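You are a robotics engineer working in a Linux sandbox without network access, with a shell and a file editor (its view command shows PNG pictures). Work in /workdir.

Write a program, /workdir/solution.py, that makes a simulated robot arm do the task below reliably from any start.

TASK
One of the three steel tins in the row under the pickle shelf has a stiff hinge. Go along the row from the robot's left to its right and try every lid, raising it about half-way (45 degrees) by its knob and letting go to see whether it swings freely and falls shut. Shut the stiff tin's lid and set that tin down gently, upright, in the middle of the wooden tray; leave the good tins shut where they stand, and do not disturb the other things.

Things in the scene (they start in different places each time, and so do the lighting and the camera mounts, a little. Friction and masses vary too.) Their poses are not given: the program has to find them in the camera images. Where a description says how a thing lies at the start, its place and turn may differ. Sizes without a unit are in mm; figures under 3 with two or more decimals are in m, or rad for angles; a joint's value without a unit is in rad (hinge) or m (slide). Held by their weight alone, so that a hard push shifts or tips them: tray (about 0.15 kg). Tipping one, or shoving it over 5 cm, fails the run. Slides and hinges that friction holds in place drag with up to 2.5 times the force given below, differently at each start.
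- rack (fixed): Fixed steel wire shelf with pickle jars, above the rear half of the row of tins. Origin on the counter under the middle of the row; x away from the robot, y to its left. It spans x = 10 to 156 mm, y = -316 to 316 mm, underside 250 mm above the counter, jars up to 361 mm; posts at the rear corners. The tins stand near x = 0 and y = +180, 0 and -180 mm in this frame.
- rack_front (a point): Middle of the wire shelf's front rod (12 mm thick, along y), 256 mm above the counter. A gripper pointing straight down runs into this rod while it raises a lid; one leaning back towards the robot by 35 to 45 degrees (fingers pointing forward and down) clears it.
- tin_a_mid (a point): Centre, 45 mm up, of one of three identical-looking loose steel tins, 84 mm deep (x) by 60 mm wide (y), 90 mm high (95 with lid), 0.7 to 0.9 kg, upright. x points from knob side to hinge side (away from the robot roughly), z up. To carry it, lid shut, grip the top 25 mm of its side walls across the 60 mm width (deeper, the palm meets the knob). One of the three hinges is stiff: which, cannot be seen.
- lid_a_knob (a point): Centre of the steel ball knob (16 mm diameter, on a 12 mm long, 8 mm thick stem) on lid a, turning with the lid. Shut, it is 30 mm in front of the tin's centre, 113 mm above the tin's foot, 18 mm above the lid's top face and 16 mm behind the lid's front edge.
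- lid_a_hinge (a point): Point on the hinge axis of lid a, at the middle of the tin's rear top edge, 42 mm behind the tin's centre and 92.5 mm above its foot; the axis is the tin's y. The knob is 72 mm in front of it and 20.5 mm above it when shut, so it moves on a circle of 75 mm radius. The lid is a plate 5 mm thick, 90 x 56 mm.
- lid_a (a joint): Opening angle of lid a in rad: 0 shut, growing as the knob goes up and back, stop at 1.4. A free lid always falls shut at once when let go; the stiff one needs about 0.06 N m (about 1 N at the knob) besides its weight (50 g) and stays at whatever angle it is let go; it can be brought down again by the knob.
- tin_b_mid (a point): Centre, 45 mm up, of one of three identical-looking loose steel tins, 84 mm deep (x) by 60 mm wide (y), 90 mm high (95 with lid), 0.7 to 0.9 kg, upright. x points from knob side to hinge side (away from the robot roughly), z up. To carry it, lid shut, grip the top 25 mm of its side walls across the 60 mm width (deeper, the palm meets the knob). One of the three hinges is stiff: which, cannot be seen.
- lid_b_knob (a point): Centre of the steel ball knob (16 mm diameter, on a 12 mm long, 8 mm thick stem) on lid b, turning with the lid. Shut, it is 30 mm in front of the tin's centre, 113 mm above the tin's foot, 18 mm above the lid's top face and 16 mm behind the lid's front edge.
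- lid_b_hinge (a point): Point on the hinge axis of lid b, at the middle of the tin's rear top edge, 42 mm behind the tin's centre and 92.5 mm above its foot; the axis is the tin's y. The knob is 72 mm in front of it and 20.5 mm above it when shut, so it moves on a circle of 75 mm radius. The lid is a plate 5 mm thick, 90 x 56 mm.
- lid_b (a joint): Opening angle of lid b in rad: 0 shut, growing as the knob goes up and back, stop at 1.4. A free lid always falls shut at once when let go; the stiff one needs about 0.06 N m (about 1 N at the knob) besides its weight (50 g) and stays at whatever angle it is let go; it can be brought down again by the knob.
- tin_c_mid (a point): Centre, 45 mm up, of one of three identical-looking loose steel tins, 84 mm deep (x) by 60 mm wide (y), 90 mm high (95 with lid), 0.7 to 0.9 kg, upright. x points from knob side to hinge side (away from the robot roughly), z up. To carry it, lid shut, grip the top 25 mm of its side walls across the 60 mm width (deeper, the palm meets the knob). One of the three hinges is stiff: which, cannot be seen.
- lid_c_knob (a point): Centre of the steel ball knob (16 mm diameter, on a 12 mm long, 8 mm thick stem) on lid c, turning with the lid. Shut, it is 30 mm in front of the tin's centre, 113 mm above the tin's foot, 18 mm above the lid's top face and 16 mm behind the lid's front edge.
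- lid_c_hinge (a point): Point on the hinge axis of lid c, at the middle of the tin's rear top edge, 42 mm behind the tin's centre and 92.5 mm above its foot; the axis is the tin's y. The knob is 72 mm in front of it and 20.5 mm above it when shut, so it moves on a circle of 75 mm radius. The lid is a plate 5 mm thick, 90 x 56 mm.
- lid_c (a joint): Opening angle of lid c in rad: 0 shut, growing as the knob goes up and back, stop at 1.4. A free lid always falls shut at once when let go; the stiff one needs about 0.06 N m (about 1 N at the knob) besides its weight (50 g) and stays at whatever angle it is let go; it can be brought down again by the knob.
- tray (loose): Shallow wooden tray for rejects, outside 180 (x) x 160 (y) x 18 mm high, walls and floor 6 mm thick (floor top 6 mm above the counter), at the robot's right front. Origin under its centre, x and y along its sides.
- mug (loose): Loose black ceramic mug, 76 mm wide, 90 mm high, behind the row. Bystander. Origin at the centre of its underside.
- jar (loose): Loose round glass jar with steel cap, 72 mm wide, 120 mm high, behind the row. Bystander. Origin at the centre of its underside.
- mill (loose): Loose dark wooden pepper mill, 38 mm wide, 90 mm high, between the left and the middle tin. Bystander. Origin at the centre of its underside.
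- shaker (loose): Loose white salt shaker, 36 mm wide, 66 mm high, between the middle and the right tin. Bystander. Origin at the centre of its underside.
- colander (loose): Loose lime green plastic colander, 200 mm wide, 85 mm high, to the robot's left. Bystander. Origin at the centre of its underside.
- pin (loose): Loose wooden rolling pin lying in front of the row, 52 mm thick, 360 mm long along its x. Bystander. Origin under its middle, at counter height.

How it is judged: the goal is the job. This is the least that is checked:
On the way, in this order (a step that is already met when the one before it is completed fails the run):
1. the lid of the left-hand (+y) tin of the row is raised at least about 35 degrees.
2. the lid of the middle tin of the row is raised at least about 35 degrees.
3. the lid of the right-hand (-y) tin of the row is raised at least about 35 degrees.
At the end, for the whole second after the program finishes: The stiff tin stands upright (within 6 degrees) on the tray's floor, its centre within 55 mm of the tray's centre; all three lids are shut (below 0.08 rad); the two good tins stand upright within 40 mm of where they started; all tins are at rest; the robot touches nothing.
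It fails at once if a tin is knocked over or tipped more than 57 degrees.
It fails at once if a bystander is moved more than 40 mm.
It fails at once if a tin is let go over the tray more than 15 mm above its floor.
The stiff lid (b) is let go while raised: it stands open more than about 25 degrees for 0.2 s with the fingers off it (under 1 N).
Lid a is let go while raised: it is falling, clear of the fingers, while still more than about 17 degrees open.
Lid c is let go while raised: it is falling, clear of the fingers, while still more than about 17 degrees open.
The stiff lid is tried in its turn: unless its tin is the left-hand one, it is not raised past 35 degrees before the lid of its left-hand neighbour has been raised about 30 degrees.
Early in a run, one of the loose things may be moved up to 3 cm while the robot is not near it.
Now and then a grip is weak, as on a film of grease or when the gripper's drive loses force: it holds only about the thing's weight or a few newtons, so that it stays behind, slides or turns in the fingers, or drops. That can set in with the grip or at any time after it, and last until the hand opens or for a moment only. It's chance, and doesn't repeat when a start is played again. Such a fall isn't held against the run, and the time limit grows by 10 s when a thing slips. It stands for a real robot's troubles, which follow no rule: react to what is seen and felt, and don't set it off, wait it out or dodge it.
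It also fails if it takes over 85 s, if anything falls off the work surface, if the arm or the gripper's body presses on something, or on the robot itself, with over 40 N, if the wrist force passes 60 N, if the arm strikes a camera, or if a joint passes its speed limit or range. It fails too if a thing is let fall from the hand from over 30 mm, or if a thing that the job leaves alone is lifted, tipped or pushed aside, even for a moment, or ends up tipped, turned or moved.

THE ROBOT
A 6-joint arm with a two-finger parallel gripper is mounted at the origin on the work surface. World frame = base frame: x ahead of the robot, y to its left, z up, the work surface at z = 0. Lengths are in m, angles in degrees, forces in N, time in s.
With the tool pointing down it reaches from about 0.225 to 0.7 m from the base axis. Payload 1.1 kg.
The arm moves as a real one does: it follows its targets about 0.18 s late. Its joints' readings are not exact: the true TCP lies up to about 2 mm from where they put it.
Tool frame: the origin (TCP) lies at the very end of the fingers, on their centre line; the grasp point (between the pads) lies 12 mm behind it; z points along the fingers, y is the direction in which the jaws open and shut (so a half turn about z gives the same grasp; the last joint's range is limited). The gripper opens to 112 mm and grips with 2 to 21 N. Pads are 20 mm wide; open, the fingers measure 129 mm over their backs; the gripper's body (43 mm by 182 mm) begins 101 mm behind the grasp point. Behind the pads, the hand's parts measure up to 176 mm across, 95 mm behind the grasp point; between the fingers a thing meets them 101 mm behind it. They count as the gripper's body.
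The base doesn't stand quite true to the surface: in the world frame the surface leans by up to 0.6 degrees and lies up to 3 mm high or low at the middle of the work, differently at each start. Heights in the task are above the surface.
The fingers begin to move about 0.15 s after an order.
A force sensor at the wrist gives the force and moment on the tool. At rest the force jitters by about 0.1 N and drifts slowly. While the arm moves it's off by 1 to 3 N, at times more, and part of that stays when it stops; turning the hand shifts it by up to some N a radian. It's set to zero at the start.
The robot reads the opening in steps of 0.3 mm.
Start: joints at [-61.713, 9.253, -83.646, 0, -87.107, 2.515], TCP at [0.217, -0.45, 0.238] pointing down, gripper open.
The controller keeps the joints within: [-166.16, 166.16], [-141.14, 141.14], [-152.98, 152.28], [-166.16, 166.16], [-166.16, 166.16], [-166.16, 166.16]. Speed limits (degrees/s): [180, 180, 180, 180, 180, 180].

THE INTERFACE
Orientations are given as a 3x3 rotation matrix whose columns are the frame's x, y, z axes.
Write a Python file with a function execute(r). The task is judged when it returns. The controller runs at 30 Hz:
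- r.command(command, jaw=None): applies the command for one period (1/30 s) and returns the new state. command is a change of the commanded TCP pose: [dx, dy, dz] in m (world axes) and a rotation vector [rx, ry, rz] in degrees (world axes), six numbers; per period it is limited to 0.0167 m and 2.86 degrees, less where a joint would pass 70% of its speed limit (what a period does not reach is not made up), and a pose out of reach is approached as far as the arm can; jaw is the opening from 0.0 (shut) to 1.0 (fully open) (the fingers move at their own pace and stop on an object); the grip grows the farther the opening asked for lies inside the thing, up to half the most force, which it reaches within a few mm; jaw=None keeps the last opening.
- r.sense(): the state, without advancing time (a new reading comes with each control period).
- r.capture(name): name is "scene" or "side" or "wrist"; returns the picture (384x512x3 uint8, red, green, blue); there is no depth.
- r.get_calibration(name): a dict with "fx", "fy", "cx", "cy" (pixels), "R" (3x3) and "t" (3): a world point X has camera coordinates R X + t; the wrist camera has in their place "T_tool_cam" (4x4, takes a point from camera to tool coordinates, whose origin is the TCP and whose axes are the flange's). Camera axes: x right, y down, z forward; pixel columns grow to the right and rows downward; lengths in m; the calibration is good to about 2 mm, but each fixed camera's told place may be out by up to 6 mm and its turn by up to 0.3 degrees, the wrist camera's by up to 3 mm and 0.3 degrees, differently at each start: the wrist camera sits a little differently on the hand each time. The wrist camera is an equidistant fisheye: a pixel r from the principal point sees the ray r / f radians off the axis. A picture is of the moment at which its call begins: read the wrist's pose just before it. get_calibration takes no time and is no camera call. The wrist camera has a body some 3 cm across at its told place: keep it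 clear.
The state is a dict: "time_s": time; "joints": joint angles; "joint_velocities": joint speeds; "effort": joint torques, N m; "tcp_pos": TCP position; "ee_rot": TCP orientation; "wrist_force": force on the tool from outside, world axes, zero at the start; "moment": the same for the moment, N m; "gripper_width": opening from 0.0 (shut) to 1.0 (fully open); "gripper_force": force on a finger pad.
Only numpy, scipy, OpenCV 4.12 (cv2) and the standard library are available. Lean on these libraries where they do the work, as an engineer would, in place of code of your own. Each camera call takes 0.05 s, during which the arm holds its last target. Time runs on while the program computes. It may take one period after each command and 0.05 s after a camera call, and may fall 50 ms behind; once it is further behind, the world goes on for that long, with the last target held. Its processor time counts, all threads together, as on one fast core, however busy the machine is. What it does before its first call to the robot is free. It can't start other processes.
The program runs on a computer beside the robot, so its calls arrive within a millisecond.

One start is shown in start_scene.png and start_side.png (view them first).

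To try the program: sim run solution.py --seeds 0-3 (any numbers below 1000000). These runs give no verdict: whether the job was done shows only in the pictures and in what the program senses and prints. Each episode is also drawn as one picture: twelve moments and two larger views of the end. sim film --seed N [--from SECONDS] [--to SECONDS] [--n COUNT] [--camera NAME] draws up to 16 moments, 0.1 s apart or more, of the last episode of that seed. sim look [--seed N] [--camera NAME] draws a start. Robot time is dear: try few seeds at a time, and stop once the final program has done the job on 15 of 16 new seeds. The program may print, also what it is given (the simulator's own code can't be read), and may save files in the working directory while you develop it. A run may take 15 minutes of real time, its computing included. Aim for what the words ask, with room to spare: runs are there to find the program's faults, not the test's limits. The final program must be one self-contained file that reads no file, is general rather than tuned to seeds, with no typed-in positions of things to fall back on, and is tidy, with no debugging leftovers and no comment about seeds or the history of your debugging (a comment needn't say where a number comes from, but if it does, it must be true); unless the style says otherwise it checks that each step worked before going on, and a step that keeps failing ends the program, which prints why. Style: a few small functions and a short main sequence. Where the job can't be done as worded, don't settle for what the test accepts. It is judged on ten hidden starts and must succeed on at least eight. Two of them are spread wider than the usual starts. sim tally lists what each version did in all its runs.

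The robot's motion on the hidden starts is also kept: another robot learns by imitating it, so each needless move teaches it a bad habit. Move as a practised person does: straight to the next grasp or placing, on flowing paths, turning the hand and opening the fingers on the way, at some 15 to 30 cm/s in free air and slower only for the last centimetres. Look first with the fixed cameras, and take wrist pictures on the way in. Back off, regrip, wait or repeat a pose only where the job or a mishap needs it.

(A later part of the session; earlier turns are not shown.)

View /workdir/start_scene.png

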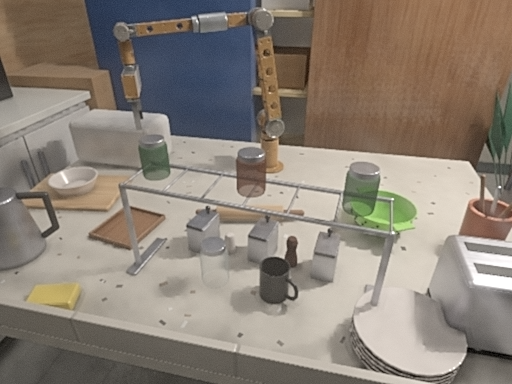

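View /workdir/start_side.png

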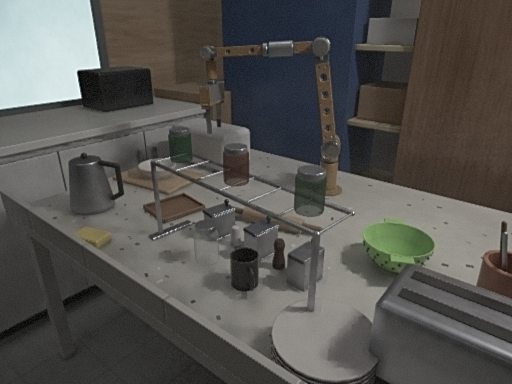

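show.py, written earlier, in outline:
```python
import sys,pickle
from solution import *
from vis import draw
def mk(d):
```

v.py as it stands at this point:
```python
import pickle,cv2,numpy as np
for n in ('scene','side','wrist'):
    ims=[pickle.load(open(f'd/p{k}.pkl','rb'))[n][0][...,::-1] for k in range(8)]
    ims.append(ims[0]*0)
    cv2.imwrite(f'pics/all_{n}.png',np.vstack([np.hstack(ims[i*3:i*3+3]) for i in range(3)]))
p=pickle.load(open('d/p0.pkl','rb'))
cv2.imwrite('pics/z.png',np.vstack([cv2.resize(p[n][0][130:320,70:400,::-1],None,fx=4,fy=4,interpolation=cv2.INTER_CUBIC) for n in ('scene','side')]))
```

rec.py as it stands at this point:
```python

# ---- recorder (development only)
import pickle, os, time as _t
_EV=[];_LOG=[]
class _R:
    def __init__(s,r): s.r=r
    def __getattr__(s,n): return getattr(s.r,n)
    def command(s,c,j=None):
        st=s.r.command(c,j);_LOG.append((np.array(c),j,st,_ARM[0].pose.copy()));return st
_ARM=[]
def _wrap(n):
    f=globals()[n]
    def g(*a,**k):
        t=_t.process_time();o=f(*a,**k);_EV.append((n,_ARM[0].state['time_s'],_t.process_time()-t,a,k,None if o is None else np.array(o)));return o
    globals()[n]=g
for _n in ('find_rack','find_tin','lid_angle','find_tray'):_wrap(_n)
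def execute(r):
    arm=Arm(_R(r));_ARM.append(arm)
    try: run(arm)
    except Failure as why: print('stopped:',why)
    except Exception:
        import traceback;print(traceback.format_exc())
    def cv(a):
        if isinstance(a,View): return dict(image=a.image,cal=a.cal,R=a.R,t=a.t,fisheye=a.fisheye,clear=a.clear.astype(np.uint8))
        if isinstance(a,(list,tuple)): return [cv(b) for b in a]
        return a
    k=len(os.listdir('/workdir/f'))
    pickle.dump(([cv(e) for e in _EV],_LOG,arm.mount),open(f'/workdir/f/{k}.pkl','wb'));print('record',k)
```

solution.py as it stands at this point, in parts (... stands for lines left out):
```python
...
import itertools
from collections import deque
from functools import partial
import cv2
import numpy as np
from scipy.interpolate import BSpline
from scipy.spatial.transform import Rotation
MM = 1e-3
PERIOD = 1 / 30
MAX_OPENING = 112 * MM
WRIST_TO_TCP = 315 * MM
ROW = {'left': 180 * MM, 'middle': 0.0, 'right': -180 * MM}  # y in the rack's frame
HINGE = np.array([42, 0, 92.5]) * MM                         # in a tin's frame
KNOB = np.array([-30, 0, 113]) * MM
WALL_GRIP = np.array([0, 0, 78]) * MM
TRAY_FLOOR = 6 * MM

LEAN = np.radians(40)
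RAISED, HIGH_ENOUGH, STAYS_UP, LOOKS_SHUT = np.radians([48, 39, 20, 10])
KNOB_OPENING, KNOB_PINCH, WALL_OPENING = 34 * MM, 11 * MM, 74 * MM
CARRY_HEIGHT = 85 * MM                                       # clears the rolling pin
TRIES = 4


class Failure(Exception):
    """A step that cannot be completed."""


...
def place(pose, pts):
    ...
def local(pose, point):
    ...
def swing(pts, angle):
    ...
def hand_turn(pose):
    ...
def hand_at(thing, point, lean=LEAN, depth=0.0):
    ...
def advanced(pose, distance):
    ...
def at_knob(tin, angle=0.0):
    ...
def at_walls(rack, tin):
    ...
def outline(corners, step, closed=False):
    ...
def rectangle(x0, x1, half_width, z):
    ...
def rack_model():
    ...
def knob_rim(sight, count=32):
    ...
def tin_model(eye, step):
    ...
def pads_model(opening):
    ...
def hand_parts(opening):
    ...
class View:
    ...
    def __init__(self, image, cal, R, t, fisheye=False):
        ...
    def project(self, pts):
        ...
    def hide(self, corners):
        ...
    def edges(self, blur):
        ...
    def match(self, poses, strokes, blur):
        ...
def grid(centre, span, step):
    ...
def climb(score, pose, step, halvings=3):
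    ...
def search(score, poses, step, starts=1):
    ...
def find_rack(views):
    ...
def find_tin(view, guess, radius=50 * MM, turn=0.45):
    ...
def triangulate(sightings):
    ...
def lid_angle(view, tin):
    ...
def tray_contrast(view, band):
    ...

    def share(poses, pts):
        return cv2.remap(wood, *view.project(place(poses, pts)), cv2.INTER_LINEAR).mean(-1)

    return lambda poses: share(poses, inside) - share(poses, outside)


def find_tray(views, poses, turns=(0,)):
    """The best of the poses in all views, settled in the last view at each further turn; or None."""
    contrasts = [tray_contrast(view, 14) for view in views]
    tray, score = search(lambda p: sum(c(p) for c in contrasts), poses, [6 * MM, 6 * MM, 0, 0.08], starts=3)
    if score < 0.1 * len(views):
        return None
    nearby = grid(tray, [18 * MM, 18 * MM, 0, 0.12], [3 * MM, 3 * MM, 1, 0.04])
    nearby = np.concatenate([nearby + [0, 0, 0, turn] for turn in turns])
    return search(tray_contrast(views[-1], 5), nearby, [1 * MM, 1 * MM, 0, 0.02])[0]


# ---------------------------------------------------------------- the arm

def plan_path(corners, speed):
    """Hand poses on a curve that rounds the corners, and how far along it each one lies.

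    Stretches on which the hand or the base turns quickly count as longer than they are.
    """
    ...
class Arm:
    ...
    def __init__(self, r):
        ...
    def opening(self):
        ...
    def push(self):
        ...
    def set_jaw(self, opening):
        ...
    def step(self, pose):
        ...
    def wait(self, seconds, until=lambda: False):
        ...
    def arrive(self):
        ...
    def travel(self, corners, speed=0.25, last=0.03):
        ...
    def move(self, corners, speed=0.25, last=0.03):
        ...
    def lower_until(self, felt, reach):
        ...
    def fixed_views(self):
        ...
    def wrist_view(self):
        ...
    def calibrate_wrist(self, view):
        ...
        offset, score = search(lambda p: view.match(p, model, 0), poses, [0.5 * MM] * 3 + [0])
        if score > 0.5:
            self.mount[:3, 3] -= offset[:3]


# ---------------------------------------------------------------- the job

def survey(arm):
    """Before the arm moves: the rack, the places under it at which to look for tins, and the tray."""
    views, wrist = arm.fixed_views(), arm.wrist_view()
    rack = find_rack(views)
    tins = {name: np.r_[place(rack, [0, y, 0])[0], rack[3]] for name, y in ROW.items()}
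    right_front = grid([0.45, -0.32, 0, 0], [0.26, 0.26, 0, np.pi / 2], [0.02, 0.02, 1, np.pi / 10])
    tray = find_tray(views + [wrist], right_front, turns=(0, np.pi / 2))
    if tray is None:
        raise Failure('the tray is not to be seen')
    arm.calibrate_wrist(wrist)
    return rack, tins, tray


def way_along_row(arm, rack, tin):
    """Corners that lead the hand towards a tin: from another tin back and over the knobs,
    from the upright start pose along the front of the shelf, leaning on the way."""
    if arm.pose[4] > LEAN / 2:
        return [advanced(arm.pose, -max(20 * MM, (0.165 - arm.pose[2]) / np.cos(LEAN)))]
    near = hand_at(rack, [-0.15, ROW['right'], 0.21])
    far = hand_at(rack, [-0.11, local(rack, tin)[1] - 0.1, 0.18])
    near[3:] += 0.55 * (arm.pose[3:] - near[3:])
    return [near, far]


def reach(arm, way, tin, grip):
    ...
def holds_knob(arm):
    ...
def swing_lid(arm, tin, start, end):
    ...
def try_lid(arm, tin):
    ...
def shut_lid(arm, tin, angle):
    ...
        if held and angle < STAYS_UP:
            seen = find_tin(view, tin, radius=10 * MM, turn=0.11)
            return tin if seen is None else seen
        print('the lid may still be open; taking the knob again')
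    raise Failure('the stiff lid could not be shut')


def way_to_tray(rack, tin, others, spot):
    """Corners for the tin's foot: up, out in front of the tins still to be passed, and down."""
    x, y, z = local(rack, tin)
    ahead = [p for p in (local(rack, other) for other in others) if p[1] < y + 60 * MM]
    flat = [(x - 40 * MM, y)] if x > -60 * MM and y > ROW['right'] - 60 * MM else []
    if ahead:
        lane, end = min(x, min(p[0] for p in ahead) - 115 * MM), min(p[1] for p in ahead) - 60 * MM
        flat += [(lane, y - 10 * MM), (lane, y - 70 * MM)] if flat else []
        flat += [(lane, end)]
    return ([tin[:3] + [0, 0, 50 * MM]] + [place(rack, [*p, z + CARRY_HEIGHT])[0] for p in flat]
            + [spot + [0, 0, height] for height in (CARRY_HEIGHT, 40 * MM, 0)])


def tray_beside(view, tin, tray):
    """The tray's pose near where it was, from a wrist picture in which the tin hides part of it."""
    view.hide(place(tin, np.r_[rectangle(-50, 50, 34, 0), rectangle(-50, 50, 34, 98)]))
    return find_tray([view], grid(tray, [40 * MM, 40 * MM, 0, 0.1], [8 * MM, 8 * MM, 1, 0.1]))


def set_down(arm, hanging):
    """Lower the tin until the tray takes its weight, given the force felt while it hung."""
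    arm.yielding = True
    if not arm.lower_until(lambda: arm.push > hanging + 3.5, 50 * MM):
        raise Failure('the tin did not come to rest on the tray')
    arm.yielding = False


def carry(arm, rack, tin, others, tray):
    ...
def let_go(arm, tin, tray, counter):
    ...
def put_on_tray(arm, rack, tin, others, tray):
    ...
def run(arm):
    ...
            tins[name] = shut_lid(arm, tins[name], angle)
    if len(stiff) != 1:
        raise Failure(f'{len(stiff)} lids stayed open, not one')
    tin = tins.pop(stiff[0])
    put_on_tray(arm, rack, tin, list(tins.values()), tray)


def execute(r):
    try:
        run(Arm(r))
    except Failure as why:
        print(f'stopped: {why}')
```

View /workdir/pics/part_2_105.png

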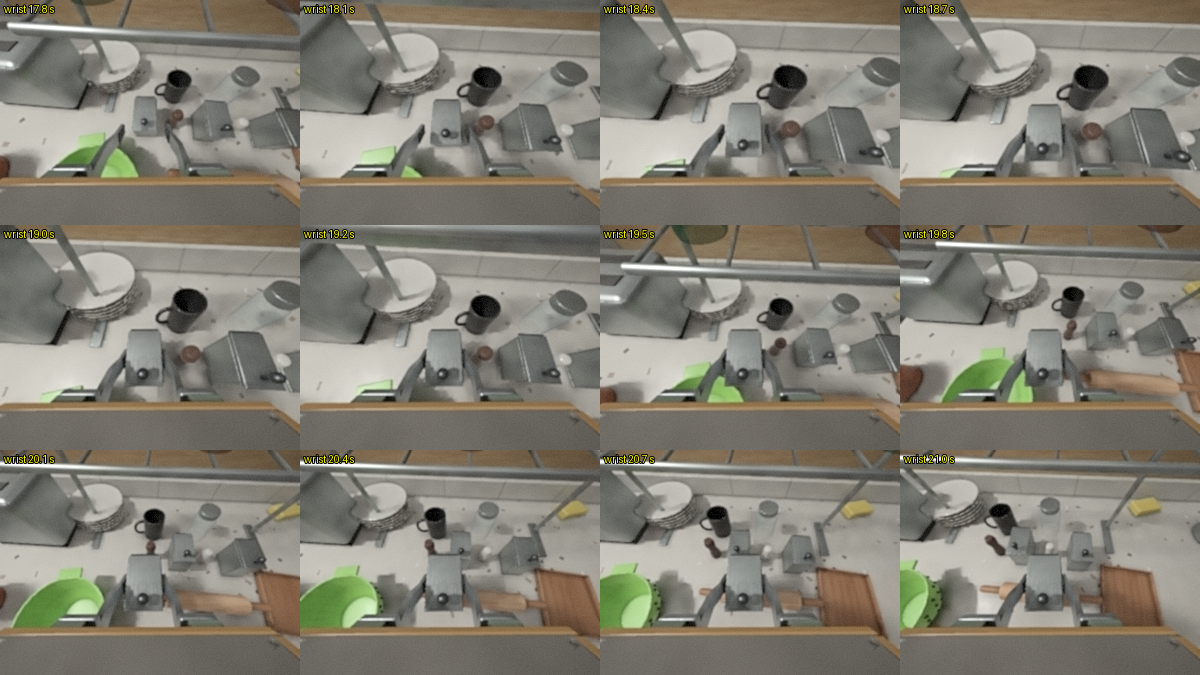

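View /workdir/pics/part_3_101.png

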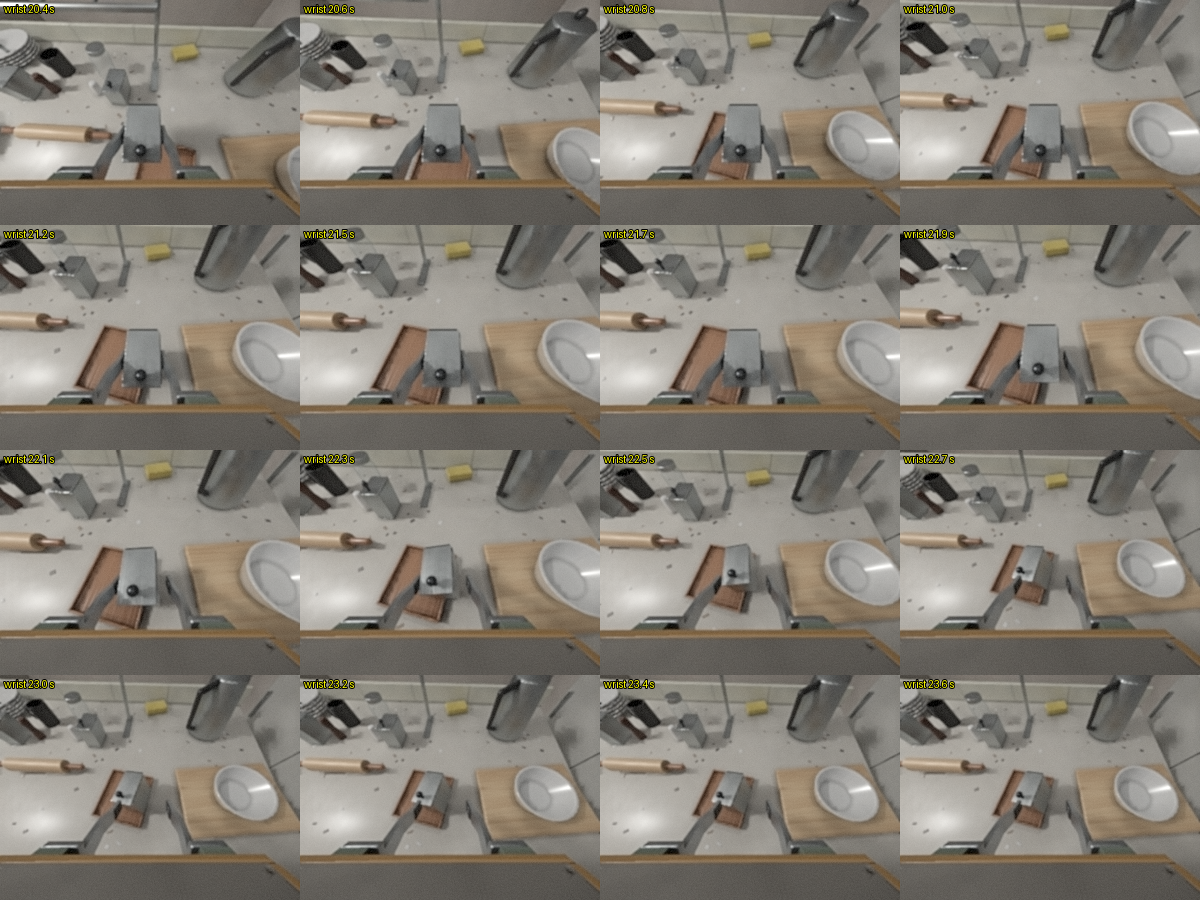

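```bash
cd /workdir; python3 - <<'E'
import cv2,glob,numpy as np
for f in sorted(glob.glob('pics/film_41*')+glob.glob('pics/film_24*')+glob.glob('pics/film_3[0-3]*')):
    im=cv2.imread(f).astype(float);fr=[im[r*225:r*225+225,c*300:c*300+300][108:145,60:135] for r in range(3) for c in range(4)]
    w=[np.clip((np.log((x[...,2]+5)/(x[...,1]+5))-.12)/.15,0,1) for x in fr]
    print(f,[int(np.abs(a-b).sum()) for a,b in zip(w,w[1:])])
E
cat > tr3.py <<'E'
from show import *
import glob
np.set_printoptions(precision=1)
def R(p):return [View(p[n][0],p[n][1],p[n][1]['R'],p[n][1]['t']) for n in('scene','side')]
for f in sorted(glob.glob('old/*.pkl'))+sorted(glob.glob('f/*.pkl')):
    ev,log,m=pickle.load(open(f,'rb'));E=[e for e in ev if e[0]=='find_tray'];V=[mk(v) for v in E[0][3][0]]
    t0=find_tray(V,E[0][3][1],(0,np.pi/2));G=grid(t0,[.04,.04,0,.1],[.008,.008,1,.1]);o=[]
    for band in (14,10):
      for vs in (V[:2],V[:1],V[1:2]):
        c=[tray_contrast(v,band) for v in vs];q,s=search(lambda p:sum(k(p) for k in c),G,[.004,.004,0,.04],3);o+=[(q-t0)[:2]*1e3,round(float(s),2)]
    print(f,*o)
E
python3 tr3.py
```

```text
pics/film_24_10.png [9, 84, 20, 22, 35, 25, 46, 37, 65, 66, 10]
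pics/film_24_11.png [11, 97, 13, 31, 27, 48, 48, 30, 60, 70, 10]
pics/film_24_4.png [14, 138, 21, 27, 42, 28, 48, 49, 124, 216, 22]
pics/film_24_5.png [17, 182, 3, 13, 17, 45, 38, 24, 31, 119, 16]
pics/film_24_6.png [12, 150, 19, 18, 20, 14, 12, 17, 85, 211, 12]
pics/film_24_7.png [25, 124, 24, 33, 22, 45, 33, 41, 67, 153, 20]
pics/film_24_8.png [66, 26, 22, 25, 36, 29, 33, 36, 87, 142, 22]
pics/film_24_9.png [129, 9, 9, 3, 0, 16, 32, 29, 20, 200, 21]
pics/film_30_10.png [9, 84, 21, 23, 35, 25, 54, 42, 68, 80, 8]
pics/film_30_11.png [12, 96, 10, 26, 26, 36, 46, 30, 51, 58, 10]
pics/film_30_12.png [14, 73, 13, 13, 8, 24, 32, 30, 92, 89, 10]
pics/film_30_13.png [140, 16, 4, 15, 6, 22, 33, 36, 17, 86, 14]
pics/film_30_14.png [13, 66, 7, 18, 24, 40, 47, 53, 87, 72, 9]
pics/film_30_9.png [129, 9, 2, 11, 8, 15, 37, 32, 18, 203, 25]
pics/film_31_11.png [98, 17, 0, 36, 11, 42, 36, 25, 46, 31, 31]
pics/film_32_13.png [140, 15, 7, 17, 7, 24, 37, 36, 4, 20, 21]
pics/film_33_14.png [12, 66, 14, 26, 40, 51, 58, 68, 44, 66, 12]
pics/film_41_100.png [22, 157, 25, 28, 41, 27, 30, 36, 54, 192, 27]
pics/film_41_101.png [21, 132, 18, 25, 11, 36, 79, 99, 86, 108, 31]
pics/film_41_102.png [98, 25, 13, 21, 36, 44, 14, 38, 77, 89, 16]
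pics/film_41_103.png [122, 9, 7, 10, 5, 8, 9, 8, 14, 154, 25]
pics/film_41_104.png [10, 128, 7, 20, 25, 28, 40, 42, 109, 148, 14]
pics/film_41_105.png [152, 26, 9, 19, 36, 33, 27, 41, 35, 178, 29]
pics/film_41_106.png [14, 147, 3, 16, 16, 48, 89, 74, 180, 73, 15]
pics/film_41_107.png [7, 171, 17, 15, 17, 19, 13, 21, 18, 138, 14]
old/0.pkl [1. 3.] 1.01 [1. 2.] 0.73 [-2.  3.] 0.28 [1. 3.] 0.91 [2. 3.] 0.67 [-2.  4.] 0.25
old/1.pkl [6. 6.] 1.01 [12.  7.] 0.73 [ -8. -16.] 0.44 [7. 7.] 0.9 [11.  8.] 0.67 [ -6. -14.] 0.39
old/2.pkl [11.  2.] 1.33 [11.  0.] 0.91 [11.  8.] 0.45 [11.  2.] 1.2 [11.  0.] 0.84 [12.  8.] 0.42
old/3.pkl [ 8. -3.] 1.01 [ 8. -3.] 0.7 [10. -2.] 0.32 [ 9. -1.] 0.88 [8. 1.] 0.61 [10. -3.] 0.28
old/4.pkl [5. 3.] 1.0 [8. 4.] 0.57 [2. 0.] 0.44 [5. 4.] 0.94 [7. 4.] 0.55 [ 3. -1.] 0.39
old/5.pkl [-5.  2.] 0.95 [0. 5.] 0.69 [-14. -13.] 0.37 [-3.  3.] 0.85 [2. 5.] 0.65 [-12. -13.] 0.34
old/6.pkl [11.  2.] 1.33 [11.  0.] 0.91 [11.  8.] 0.45 [11.  2.] 1.2 [11.  0.] 0.84 [12.  8.] 0.42
old/7.pkl [ 8. -3.] 1.01 [ 8. -3.] 0.7 [10. -2.] 0.32 [ 9. -1.] 0.88 [8. 1.] 0.61 [10. -3.] 0.28
f/0.pkl [ 8. -3.] 1.01 [ 8. -3.] 0.7 [10. -2.] 0.32 [ 9. -1.] 0.88 [8. 1.] 0.61 [10. -3.] 0.28
f/1.pkl [-5.  2.] 0.95 [0. 5.] 0.69 [-14. -13.] 0.37 [-3.  3.] 0.85 [2. 5.] 0.65 [-12. -13.] 0.34
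f/2.pkl [5. 3.] 1.0 [8. 4.] 0.57 [2. 0.] 0.44 [5. 4.] 0.94 [7. 4.] 0.55 [ 3. -1.] 0.39
```

```bash
cd /workdir; python3 - <<'E'
s=open('solution.py').read()
def rep(a,b):
    global s
    assert a in s,a
    s=s.replace(a,b)
def between(a,b,new):
    global s
    i=s.index(a);j=s.index(b,i);s=s[:i]+new+s[j:]
rep("CARRY_HEIGHT = 85 * MM                                       # clears the rolling pin\n",
"OVER_PIN, OVER_COLANDER = 85 * MM, 115 * MM                  # carrying heights of a tin's foot\nLOADED_OVERREACH = 6 * MM                                    # of the arm as it lowers a tin\n")
between('def find_tray','# ---------------------------------------------------------------- the arm','''def find_tray(views, poses):
    """Rough pose of the tray, starting from the best of some poses."""
    contrasts = [tray_contrast(view, 14) for view in views]
    tray, score = search(lambda p: sum(c(p) for c in contrasts), poses, [6 * MM, 6 * MM, 0, 0.08], starts=3)
    if score < 0.1 * len(views):
        raise Failure('the tray is not to be seen')
    return tray


def refine_tray(view, tray):
    """Exact pose of the tray from a wrist picture; the rough one may be a quarter turn out."""
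    nearby = grid(tray, [21 * MM, 21 * MM, 0, 0.12], [3 * MM, 3 * MM, 1, 0.04])
    poses = np.r_[nearby, nearby + [0, 0, 0, np.pi / 2]]
    return search(tray_contrast(view, 5), poses, [1 * MM, 1 * MM, 0, 0.02])[0]


def follow_tray(tray, before, after):
    """The tray's pose, shifted as much as it has between two sets of fixed views."""
    poses = grid(tray, [48 * MM, 48 * MM, 0, 0.1], [8 * MM, 8 * MM, 1, 0.1])
    return tray + (find_tray(after, poses) - find_tray(before, poses)) * [1, 1, 0, 0]


''')
between('def survey','def way_along_row','''def survey(arm, views):
    """Before the arm moves: the rack, the places under it at which to look for tins, and the tray."""
    wrist = arm.wrist_view()
    rack = find_rack(views)
    tins = {name: np.r_[place(rack, [0, y, 0])[0], rack[3]] for name, y in ROW.items()}
    right_front = grid([0.45, -0.32, 0, 0], [0.26, 0.26, 0, np.pi / 2], [0.02, 0.02, 1, np.pi / 10])
    tray = refine_tray(wrist, find_tray(views + [wrist], right_front))
    arm.calibrate_wrist(wrist)
    return rack, tins, tray


''')
between('def way_to_tray','def set_down','''def way_to_tray(rack, tin, others, tray):
    """Corners for the tin's foot: up, out in front of the tins still to be passed, and down."""
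    x, y, z = local(rack, tin)
    height = z + (OVER_COLANDER if y > ROW['left'] / 3 else OVER_PIN)
    way = [(x, y, height - 15 * MM)]
    in_row = x > -60 * MM and y > ROW['right'] - 60 * MM
    if in_row:
        way.append((x - 40 * MM, y, height))
    ahead = np.array([p for p in (local(rack, other) for other in others) if p[1] < y + 60 * MM])
    if len(ahead):
        lane = min(x, ahead[:, 0].min() - 115 * MM)
        if in_row:
            way += [(lane, y - 10 * MM, height), (lane, y - 70 * MM, height)]
        way.append((lane, ahead[:, 1].min() - 60 * MM, z + OVER_PIN))
    spot = tray[:2] * (1 - LOADED_OVERREACH / np.linalg.norm(tray[:2]))
    floor = others[-1][2] + TRAY_FLOOR
    return [*place(rack, way), *(np.r_[spot, floor + above] for above in (OVER_PIN, 40 * MM, 0))]


''')
between('def carry','def execute','''def carry(arm, tin, way):
    """Grip the tin, take its foot along a way and set it down, stopping early if the grip fails.

    Returns the tin's pose when it was last felt.
    """
    arm.arrive()
    empty, offset, counter = arm.push, arm.pose[:3] - tin[:3], tin[2]
    arm.set_jaw(0)
    if not arm.wait(0.7, until=lambda: arm.state['gripper_force'] > 8):
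        print('the grip on the tin is weak')
        return tin
    felt = []
    for left in arm.travel([np.r_[corner + offset, arm.pose[3:]] for corner in way], speed=0.22):
        foot = np.r_[arm.state['tcp_pos'] - offset, tin[3]]
        felt.append(arm.push)
        weightless = min(felt[-4:]) > empty - 3
        stayed_behind = weightless and left > 0.1 and 20 * MM < foot[2] - counter < 45 * MM
        if stayed_behind or arm.opening < 50 * MM:
            print('the tin slipped out of the fingers')
            return tin
        if arm.push < empty - 3:
            tin = foot
        if left < 30 * MM and arm.push > np.median(felt) + 3.5:
            break
    set_down(arm, np.median(felt))
    return np.r_[arm.state['tcp_pos'] - offset, tin[3]]


def let_go(arm, tin, tray, counter):
    """Open, draw back and see where the tin and the tray are."""
    on_tray = np.abs(local(tray, tin)[:2]).max() < 60 * MM
    arm.set_jaw(96 * MM if on_tray else 80 * MM)
    arm.wait(1.0, until=lambda: arm.opening > 67 * MM)
    tin = np.r_[tin[:2], counter + TRAY_FLOOR * on_tray, tin[3]]
    arm.move([hand_at(tin, KNOB, arm.pose[4], -40 * MM)], last=0.06)
    view = arm.wrist_view()
    tin = find_tin(view, tin, radius=70 * MM, turn=0.8)
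    if tin is None:
        raise Failure('the stiff tin is no longer standing upright')
    if on_tray:
        view.hide(place(tin, np.r_[rectangle(-50, 50, 34, 0), rectangle(-50, 50, 34, 98)]))
        tray = refine_tray(view, find_tray([view], grid(tray, [48 * MM, 48 * MM, 0, 0], [8 * MM] * 4)))
    return tin, tray


def put_on_tray(arm, rack, tin, others, tray):
    """Move the tin to the middle of the tray; pick it up again if it ends elsewhere or tilts when let go."""
    arm.set_jaw(WALL_OPENING)
    if abs(local(tin, arm.pose)[1]) < 20 * MM:
        arm.wait(0.6, until=lambda: arm.opening > 55 * MM)
        arm.move([at_walls(rack, tin)])
    else:
        tin = reach(arm, way_along_row(arm, rack, tin), tin, partial(at_walls, rack))
    for _ in range(TRIES):
        left_at = carry(arm, tin, way_to_tray(rack, tin, others, tray))
        tin, tray = let_go(arm, left_at, tray, counter=others[-1][2])
        miss, moved = (np.linalg.norm(tin[:2] - other[:2]) for other in (tray, left_at))
        print(f"the tin is {miss / MM:.0f} mm from the tray's centre, {moved / MM:.0f} mm from where it was let go")
        if miss < 25 * MM and moved < 11 * MM:
            return
        grip = at_walls(rack, tin)
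        arm.move([hand_at(tin, KNOB, grip[4], depth) for depth in (-35 * MM, 0)] + [grip])
    raise Failure('the stiff tin could not be stood in the middle of the tray')


def run(arm):
    first_views = arm.fixed_views()
    rack, tins, tray = survey(arm, first_views)
    stiff = []
    arm.set_jaw(KNOB_OPENING)
    for name, tin in tins.items():
        tin = reach(arm, way_along_row(arm, rack, tin), tin, at_knob)
        tins[name], angle = try_lid(arm, tin)
        print(f'the {name} lid rests at {np.degrees(angle):.0f} degrees')
        if name == 'middle':  # the last stop at which the hand does not hide the tray
            tray = follow_tray(tray, first_views, arm.fixed_views())
        if angle > STAYS_UP:
            stiff.append(name)
            tins[name] = shut_lid(arm, tins[name], angle)
    if len(stiff) != 1:
        raise Failure(f'{len(stiff)} lids stayed open, not one')
    tin = tins.pop(stiff[0])
    put_on_tray(arm, rack, tin, list(tins.values()), tray)


''')
open('solution.py','w').write(s)
E
sed -i "s/'find_tray')/'find_tray','refine_tray','follow_tray')/" rec.py; rm -f f/*; cat solution.py rec.py > dev.py; sim run dev.py --seeds 100-101 | grep -v drawn; sim run dev.py --seeds 105-107 | grep -v drawn; sim tally | tail -2
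cat > tr4.py <<'E'
from show import *
import glob
np.set_printoptions(precision=1);rows=[]
for f in sorted(glob.glob('f/*.pkl')):
    ev,log,m=pickle.load(open(f,'rb'));R=[e for e in ev if e[0]=='refine_tray'];F=[e for e in ev if e[0]=='follow_tray'][0];tin=[e for e in ev if e[0]=='find_tin'][-1][5]
    print(f,'moved',(F[5]-R[0][5])[:2]*1e3,'err',(F[5]-R[-1][5])[:2]*1e3,'tin-aim',(tin-F[5])[:2]*1e3,round(F[2],3))
    M=outline(rectangle(-90,90,80,16),.012,True)
    rows.append(np.hstack([draw(mk(v),[(F[5],M)],2)[250:550,150:650] for v in F[3][2]]+[draw(mk(R[-1][3][0]),[(R[-1][5],M)],1)[50:350]]))
cv2.imwrite('pics/z.png',np.vstack(rows[:6]))
E
python3 tr4.py
```

View /workdir/pics/z.png

```text
seed 100: ran (26.34 s, 0.28 s of it while the program computed)
  peaks (forces smoothed over 0.04 s; joint_speed as a share of its limit): {'wrist_N': 8.69, 'joint_speed': 0.45}
  printed:
    the left lid rests at 46 degrees
    the middle lid rests at 0 degrees
    the right lid rests at 0 degrees
    the tin is 4 mm from the tray's centre, 0 mm from where it was let go
    record 1
seed 101: ran (24.66 s, 0.26 s of it while the program computed)
  peaks (forces smoothed over 0.04 s; joint_speed as a share of its limit): {'wrist_N': 8.99, 'joint_speed': 0.45}
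  printed:
    the left lid rests at 7 degrees
    the middle lid rests at 46 degrees
    the right lid rests at 2 degrees
    the tin is 5 mm from the tray's centre, 1 mm from where it was let go
    record 0
2 run
seed 105: ran (26.03 s, 0.3 s of it while the program computed)
  peaks (forces smoothed over 0.04 s; joint_speed as a share of its limit): {'wrist_N': 9.33, 'joint_speed': 0.42}
  printed:
    the left lid rests at 46 degrees
    the middle lid rests at 2 degrees
    the right lid rests at 0 degrees
    the tin is 4 mm from the tray's centre, 0 mm from where it was let go
    record 4
seed 106: ran (22.22 s, 0.32 s of it while the program computed)
  peaks (forces smoothed over 0.04 s; joint_speed as a share of its limit): {'wrist_N': 9.91, 'joint_speed': 0.4}
  printed:
    the left lid rests at 4 degrees
    the middle lid rests at 4 degrees
    the right lid rests at 47 degrees
    the tin is 3 mm from the tray's centre, 1 mm from where it was let go
    record 2
seed 107: ran (25.06 s, 0.29 s of it while the program computed)
  peaks (forces smoothed over 0.04 s; joint_speed as a share of its limit): {'wrist_N': 9.01, 'joint_speed': 0.63}
  printed:
    the left lid rests at 5 degrees
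    the middle lid rests at 47 degrees
    the right lid rests at 1 degrees
    the tin is 5 mm from the tray's centre, 1 mm from where it was let go
    record 3
3 run
version 11, dev.py: 5 runs, on seeds 100-101,105-107; peak wrist force 10 N, highest fall 0 mm, largest shift of a thing to be left alone 4 mm
The program as it stands hasn't run.
f/0.pkl moved [-21.   3.] err [-0.2  0.7] tin-aim [-0.2  4.6] 0.024
f/1.pkl moved [ 8.  17.5] err [-3.7 -1. ] tin-aim [ 0.9 -2.1] 0.022
f/2.pkl moved [ 25.  -11.5] err [ 0.  -3.8] tin-aim [-0.6  1.1] 0.02
f/3.pkl moved [ -8.5 -22.5] err [0.2 1.3] tin-aim [3.1 2. ] 0.025
f/4.pkl moved [11. 21.] err [-1.5 -3.8] tin-aim [2.3 0. ] 0.023
```

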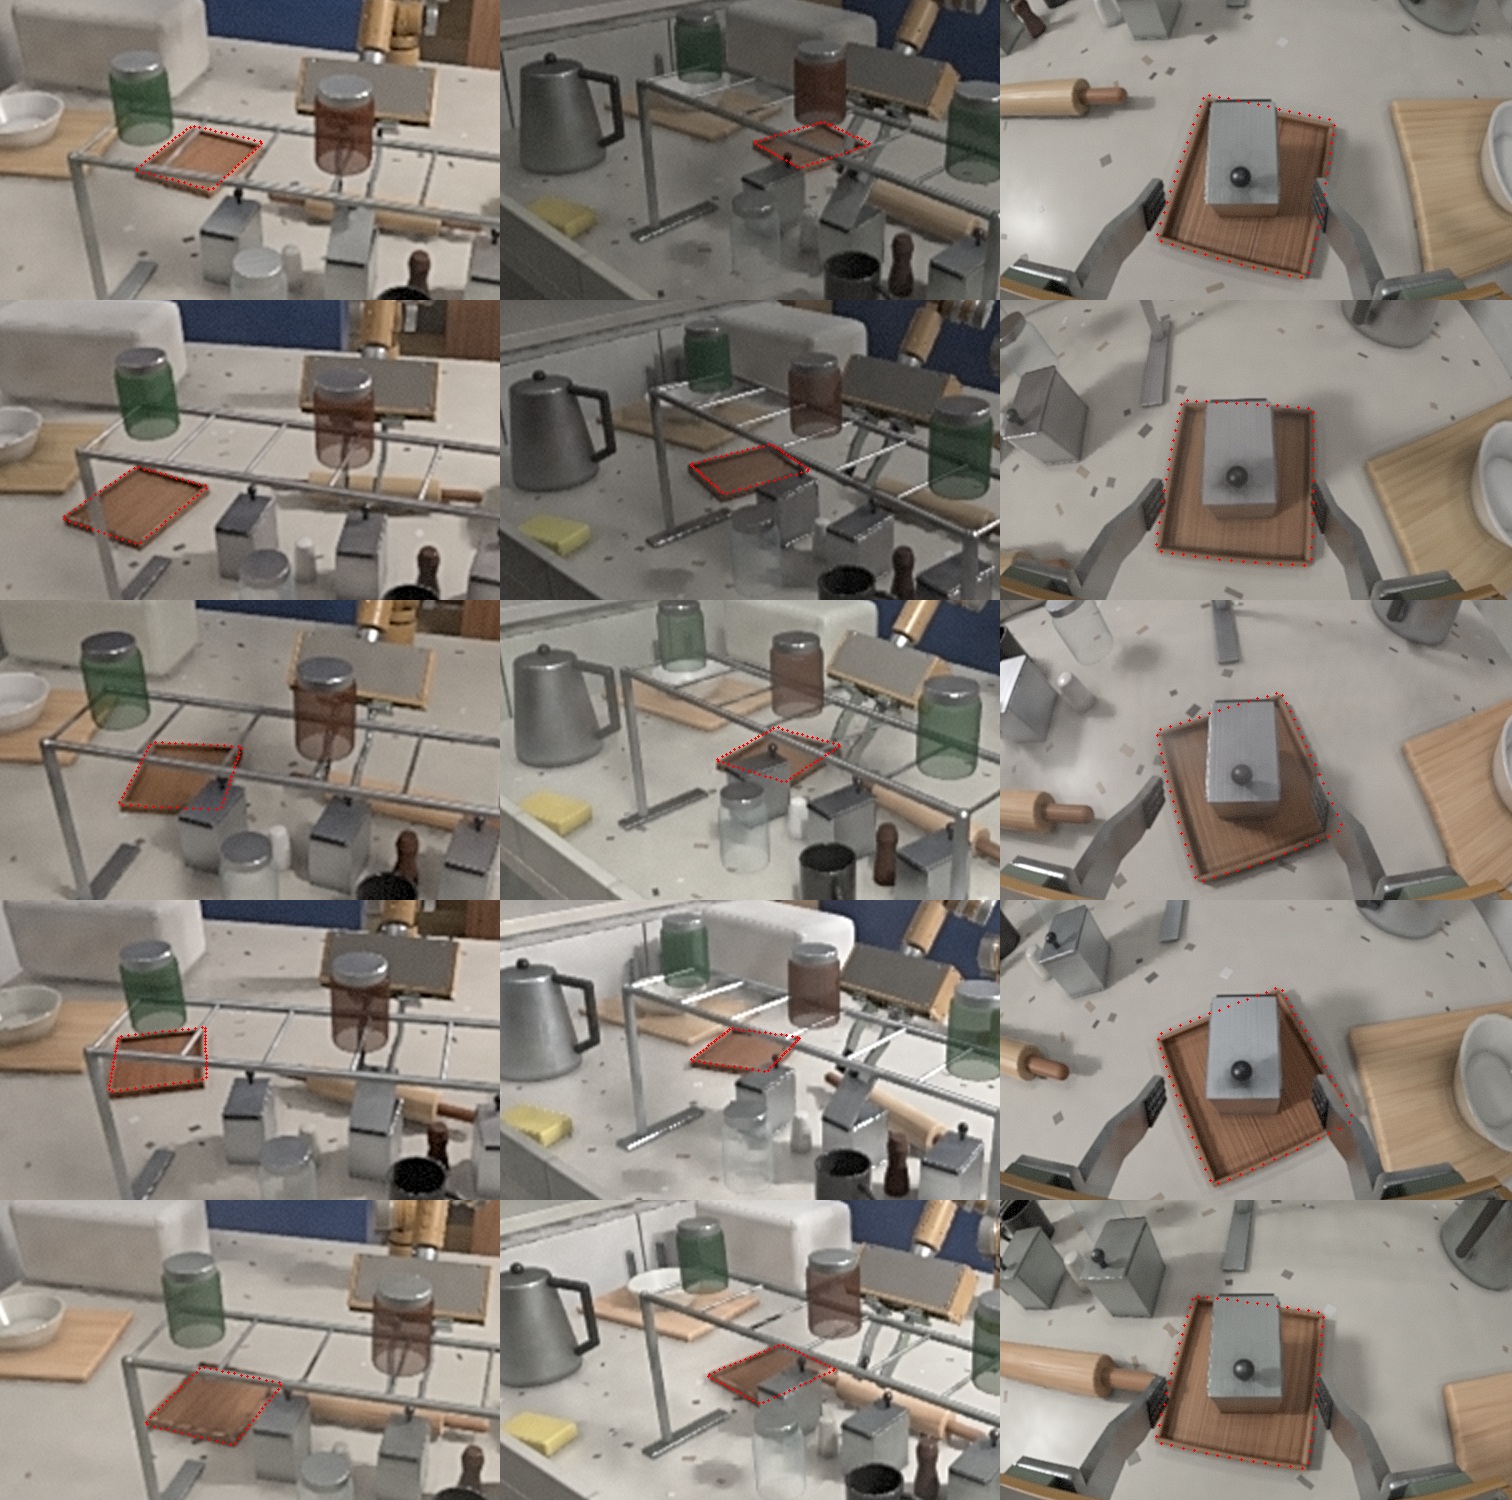

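```bash
cd /workdir; cat > cl.py <<'E'
from show import *
import glob
for f in sorted(glob.glob('f/*.pkl'))+sorted(glob.glob('old/*.pkl')):
    ev,log,m=pickle.load(open(f,'rb'));rack=ev[0][5]
    def d(p):
        C=np.array([local(rack,l[2]['tcp_pos']+l[2]['ee_rot']@p) for l in log]);dy=np.maximum(0,abs(C[:,1])-.316)
        rod=np.sqrt((C[:,0]-.016)**2+(C[:,2]-.256)**2+dy**2).min()-.006
        jar=min(np.hypot(np.maximum(0,np.hypot(C[:,0]-.083,C[:,1]-y)-.037),np.maximum(0,abs(C[:,2]-.311)-.05)).min() for y in(-.24,0,.24));return round(min(rod,jar)*1e3)
    Q=np.array([l[2]['joints'] for l in log])
    print(f,'camera centre',d(m[:3,3]),'body',min(d(np.array([.022,y,z])) for y in(-.09,0,.09) for z in(-.107,-.14,-.18)),'J3min',Q[:,2].min().round(),'J5max',Q[:,4].max().round())
E
python3 cl.py; sim run solution.py --seeds 200-207 | grep -v drawn | grep -v printed; sim tally | tail -1
```

```text
f/0.pkl camera centre 39 body 34 J3min -129.0 J5max -12.0
f/1.pkl camera centre 41 body 33 J3min -131.0 J5max -18.0
f/2.pkl camera centre 41 body 21 J3min -125.0 J5max -13.0
f/3.pkl camera centre 62 body 43 J3min -133.0 J5max -13.0
f/4.pkl camera centre 39 body 30 J3min -131.0 J5max -20.0
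old/0.pkl camera centre 51 body 33 J3min -124.0 J5max -16.0
old/1.pkl camera centre 52 body 36 J3min -133.0 J5max -12.0
old/2.pkl camera centre 60 body 35 J3min -132.0 J5max -13.0
old/3.pkl camera centre 52 body 33 J3min -139.0 J5max -18.0
old/4.pkl camera centre 51 body 30 J3min -127.0 J5max -15.0
old/5.pkl camera centre 38 body 27 J3min -134.0 J5max -12.0
old/6.pkl camera centre 60 body 37 J3min -132.0 J5max -13.0
old/7.pkl camera centre 53 body 36 J3min -139.0 J5max -18.0
seed 200: ran (26.72 s, 0.26 s of it while the program computed)
  peaks (forces smoothed over 0.04 s; joint_speed as a share of its limit): {'wrist_N': 10.69, 'joint_speed': 0.44}
    the left lid rests at 47 degrees
    the middle lid rests at 3 degrees
    the right lid rests at 0 degrees
    the tin is 5 mm from the tray's centre, 1 mm from where it was let go
seed 201: ran (22.97 s, 0.27 s of it while the program computed)
  peaks (forces smoothed over 0.04 s; joint_speed as a share of its limit): {'wrist_N': 8.07, 'joint_speed': 0.47}
    the left lid rests at 4 degrees
    the middle lid rests at 4 degrees
    the right lid rests at 47 degrees
    the tin is 4 mm from the tray's centre, 2 mm from where it was let go
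seed 202: ran (25.92 s, 0.25 s of it while the program computed)
  peaks (forces smoothed over 0.04 s; joint_speed as a share of its limit): {'wrist_N': 8.62, 'joint_speed': 0.41}
    the left lid rests at 46 degrees
    the middle lid rests at 2 degrees
    the right lid rests at 3 degrees
    the tin is 2 mm from the tray's centre, 1 mm from where it was let go
seed 203: ran (26.65 s, 0.28 s of it while the program computed)
  peaks (forces smoothed over 0.04 s; joint_speed as a share of its limit): {'wrist_N': 10.58, 'joint_speed': 0.45}
    the left lid rests at 47 degrees
    the middle lid rests at 1 degrees
    the right lid rests at 2 degrees
    the tin is 2 mm from the tray's centre, 1 mm from where it was let go
seed 204: ran (22.97 s, 0.28 s of it while the program computed)
  peaks (forces smoothed over 0.04 s; joint_speed as a share of its limit): {'wrist_N': 10.1, 'joint_speed': 0.38}
    the left lid rests at 2 degrees
    the middle lid rests at 5 degrees
    the right lid rests at 48 degrees
    the tin is 4 mm from the tray's centre, 1 mm from where it was let go
seed 205: ran (22.54 s, 0.28 s of it while the program computed)
  peaks (forces smoothed over 0.04 s; joint_speed as a share of its limit): {'wrist_N': 9.41, 'joint_speed': 0.42}
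    the left lid rests at 0 degrees
    the middle lid rests at 2 degrees
    the right lid rests at 47 degrees
    the tin is 6 mm from the tray's centre, 1 mm from where it was let go
seed 206: ran (24.82 s, 0.28 s of it while the program computed)
  peaks (forces smoothed over 0.04 s; joint_speed as a share of its limit): {'wrist_N': 9.65, 'joint_speed': 0.45}
    the left lid rests at 7 degrees
    the middle lid rests at 47 degrees
    the right lid rests at 2 degrees
    the tin is 2 mm from the tray's centre, 2 mm from where it was let go
seed 207: ran (22.29 s, 0.29 s of it while the program computed)
  peaks (forces smoothed over 0.04 s; joint_speed as a share of its limit): {'wrist_N': 9.8, 'joint_speed': 0.43}
    the left lid rests at 1 degrees
    the middle lid rests at 2 degrees
    the right lid rests at 48 degrees
    the tin is 4 mm from the tray's centre, 1 mm from where it was let go
8 run
version 12, solution.py as it stands: 8 runs, on seeds 200-207; peak wrist force 11 N, highest fall 0 mm, largest shift of a thing to be left alone 4 mm
```

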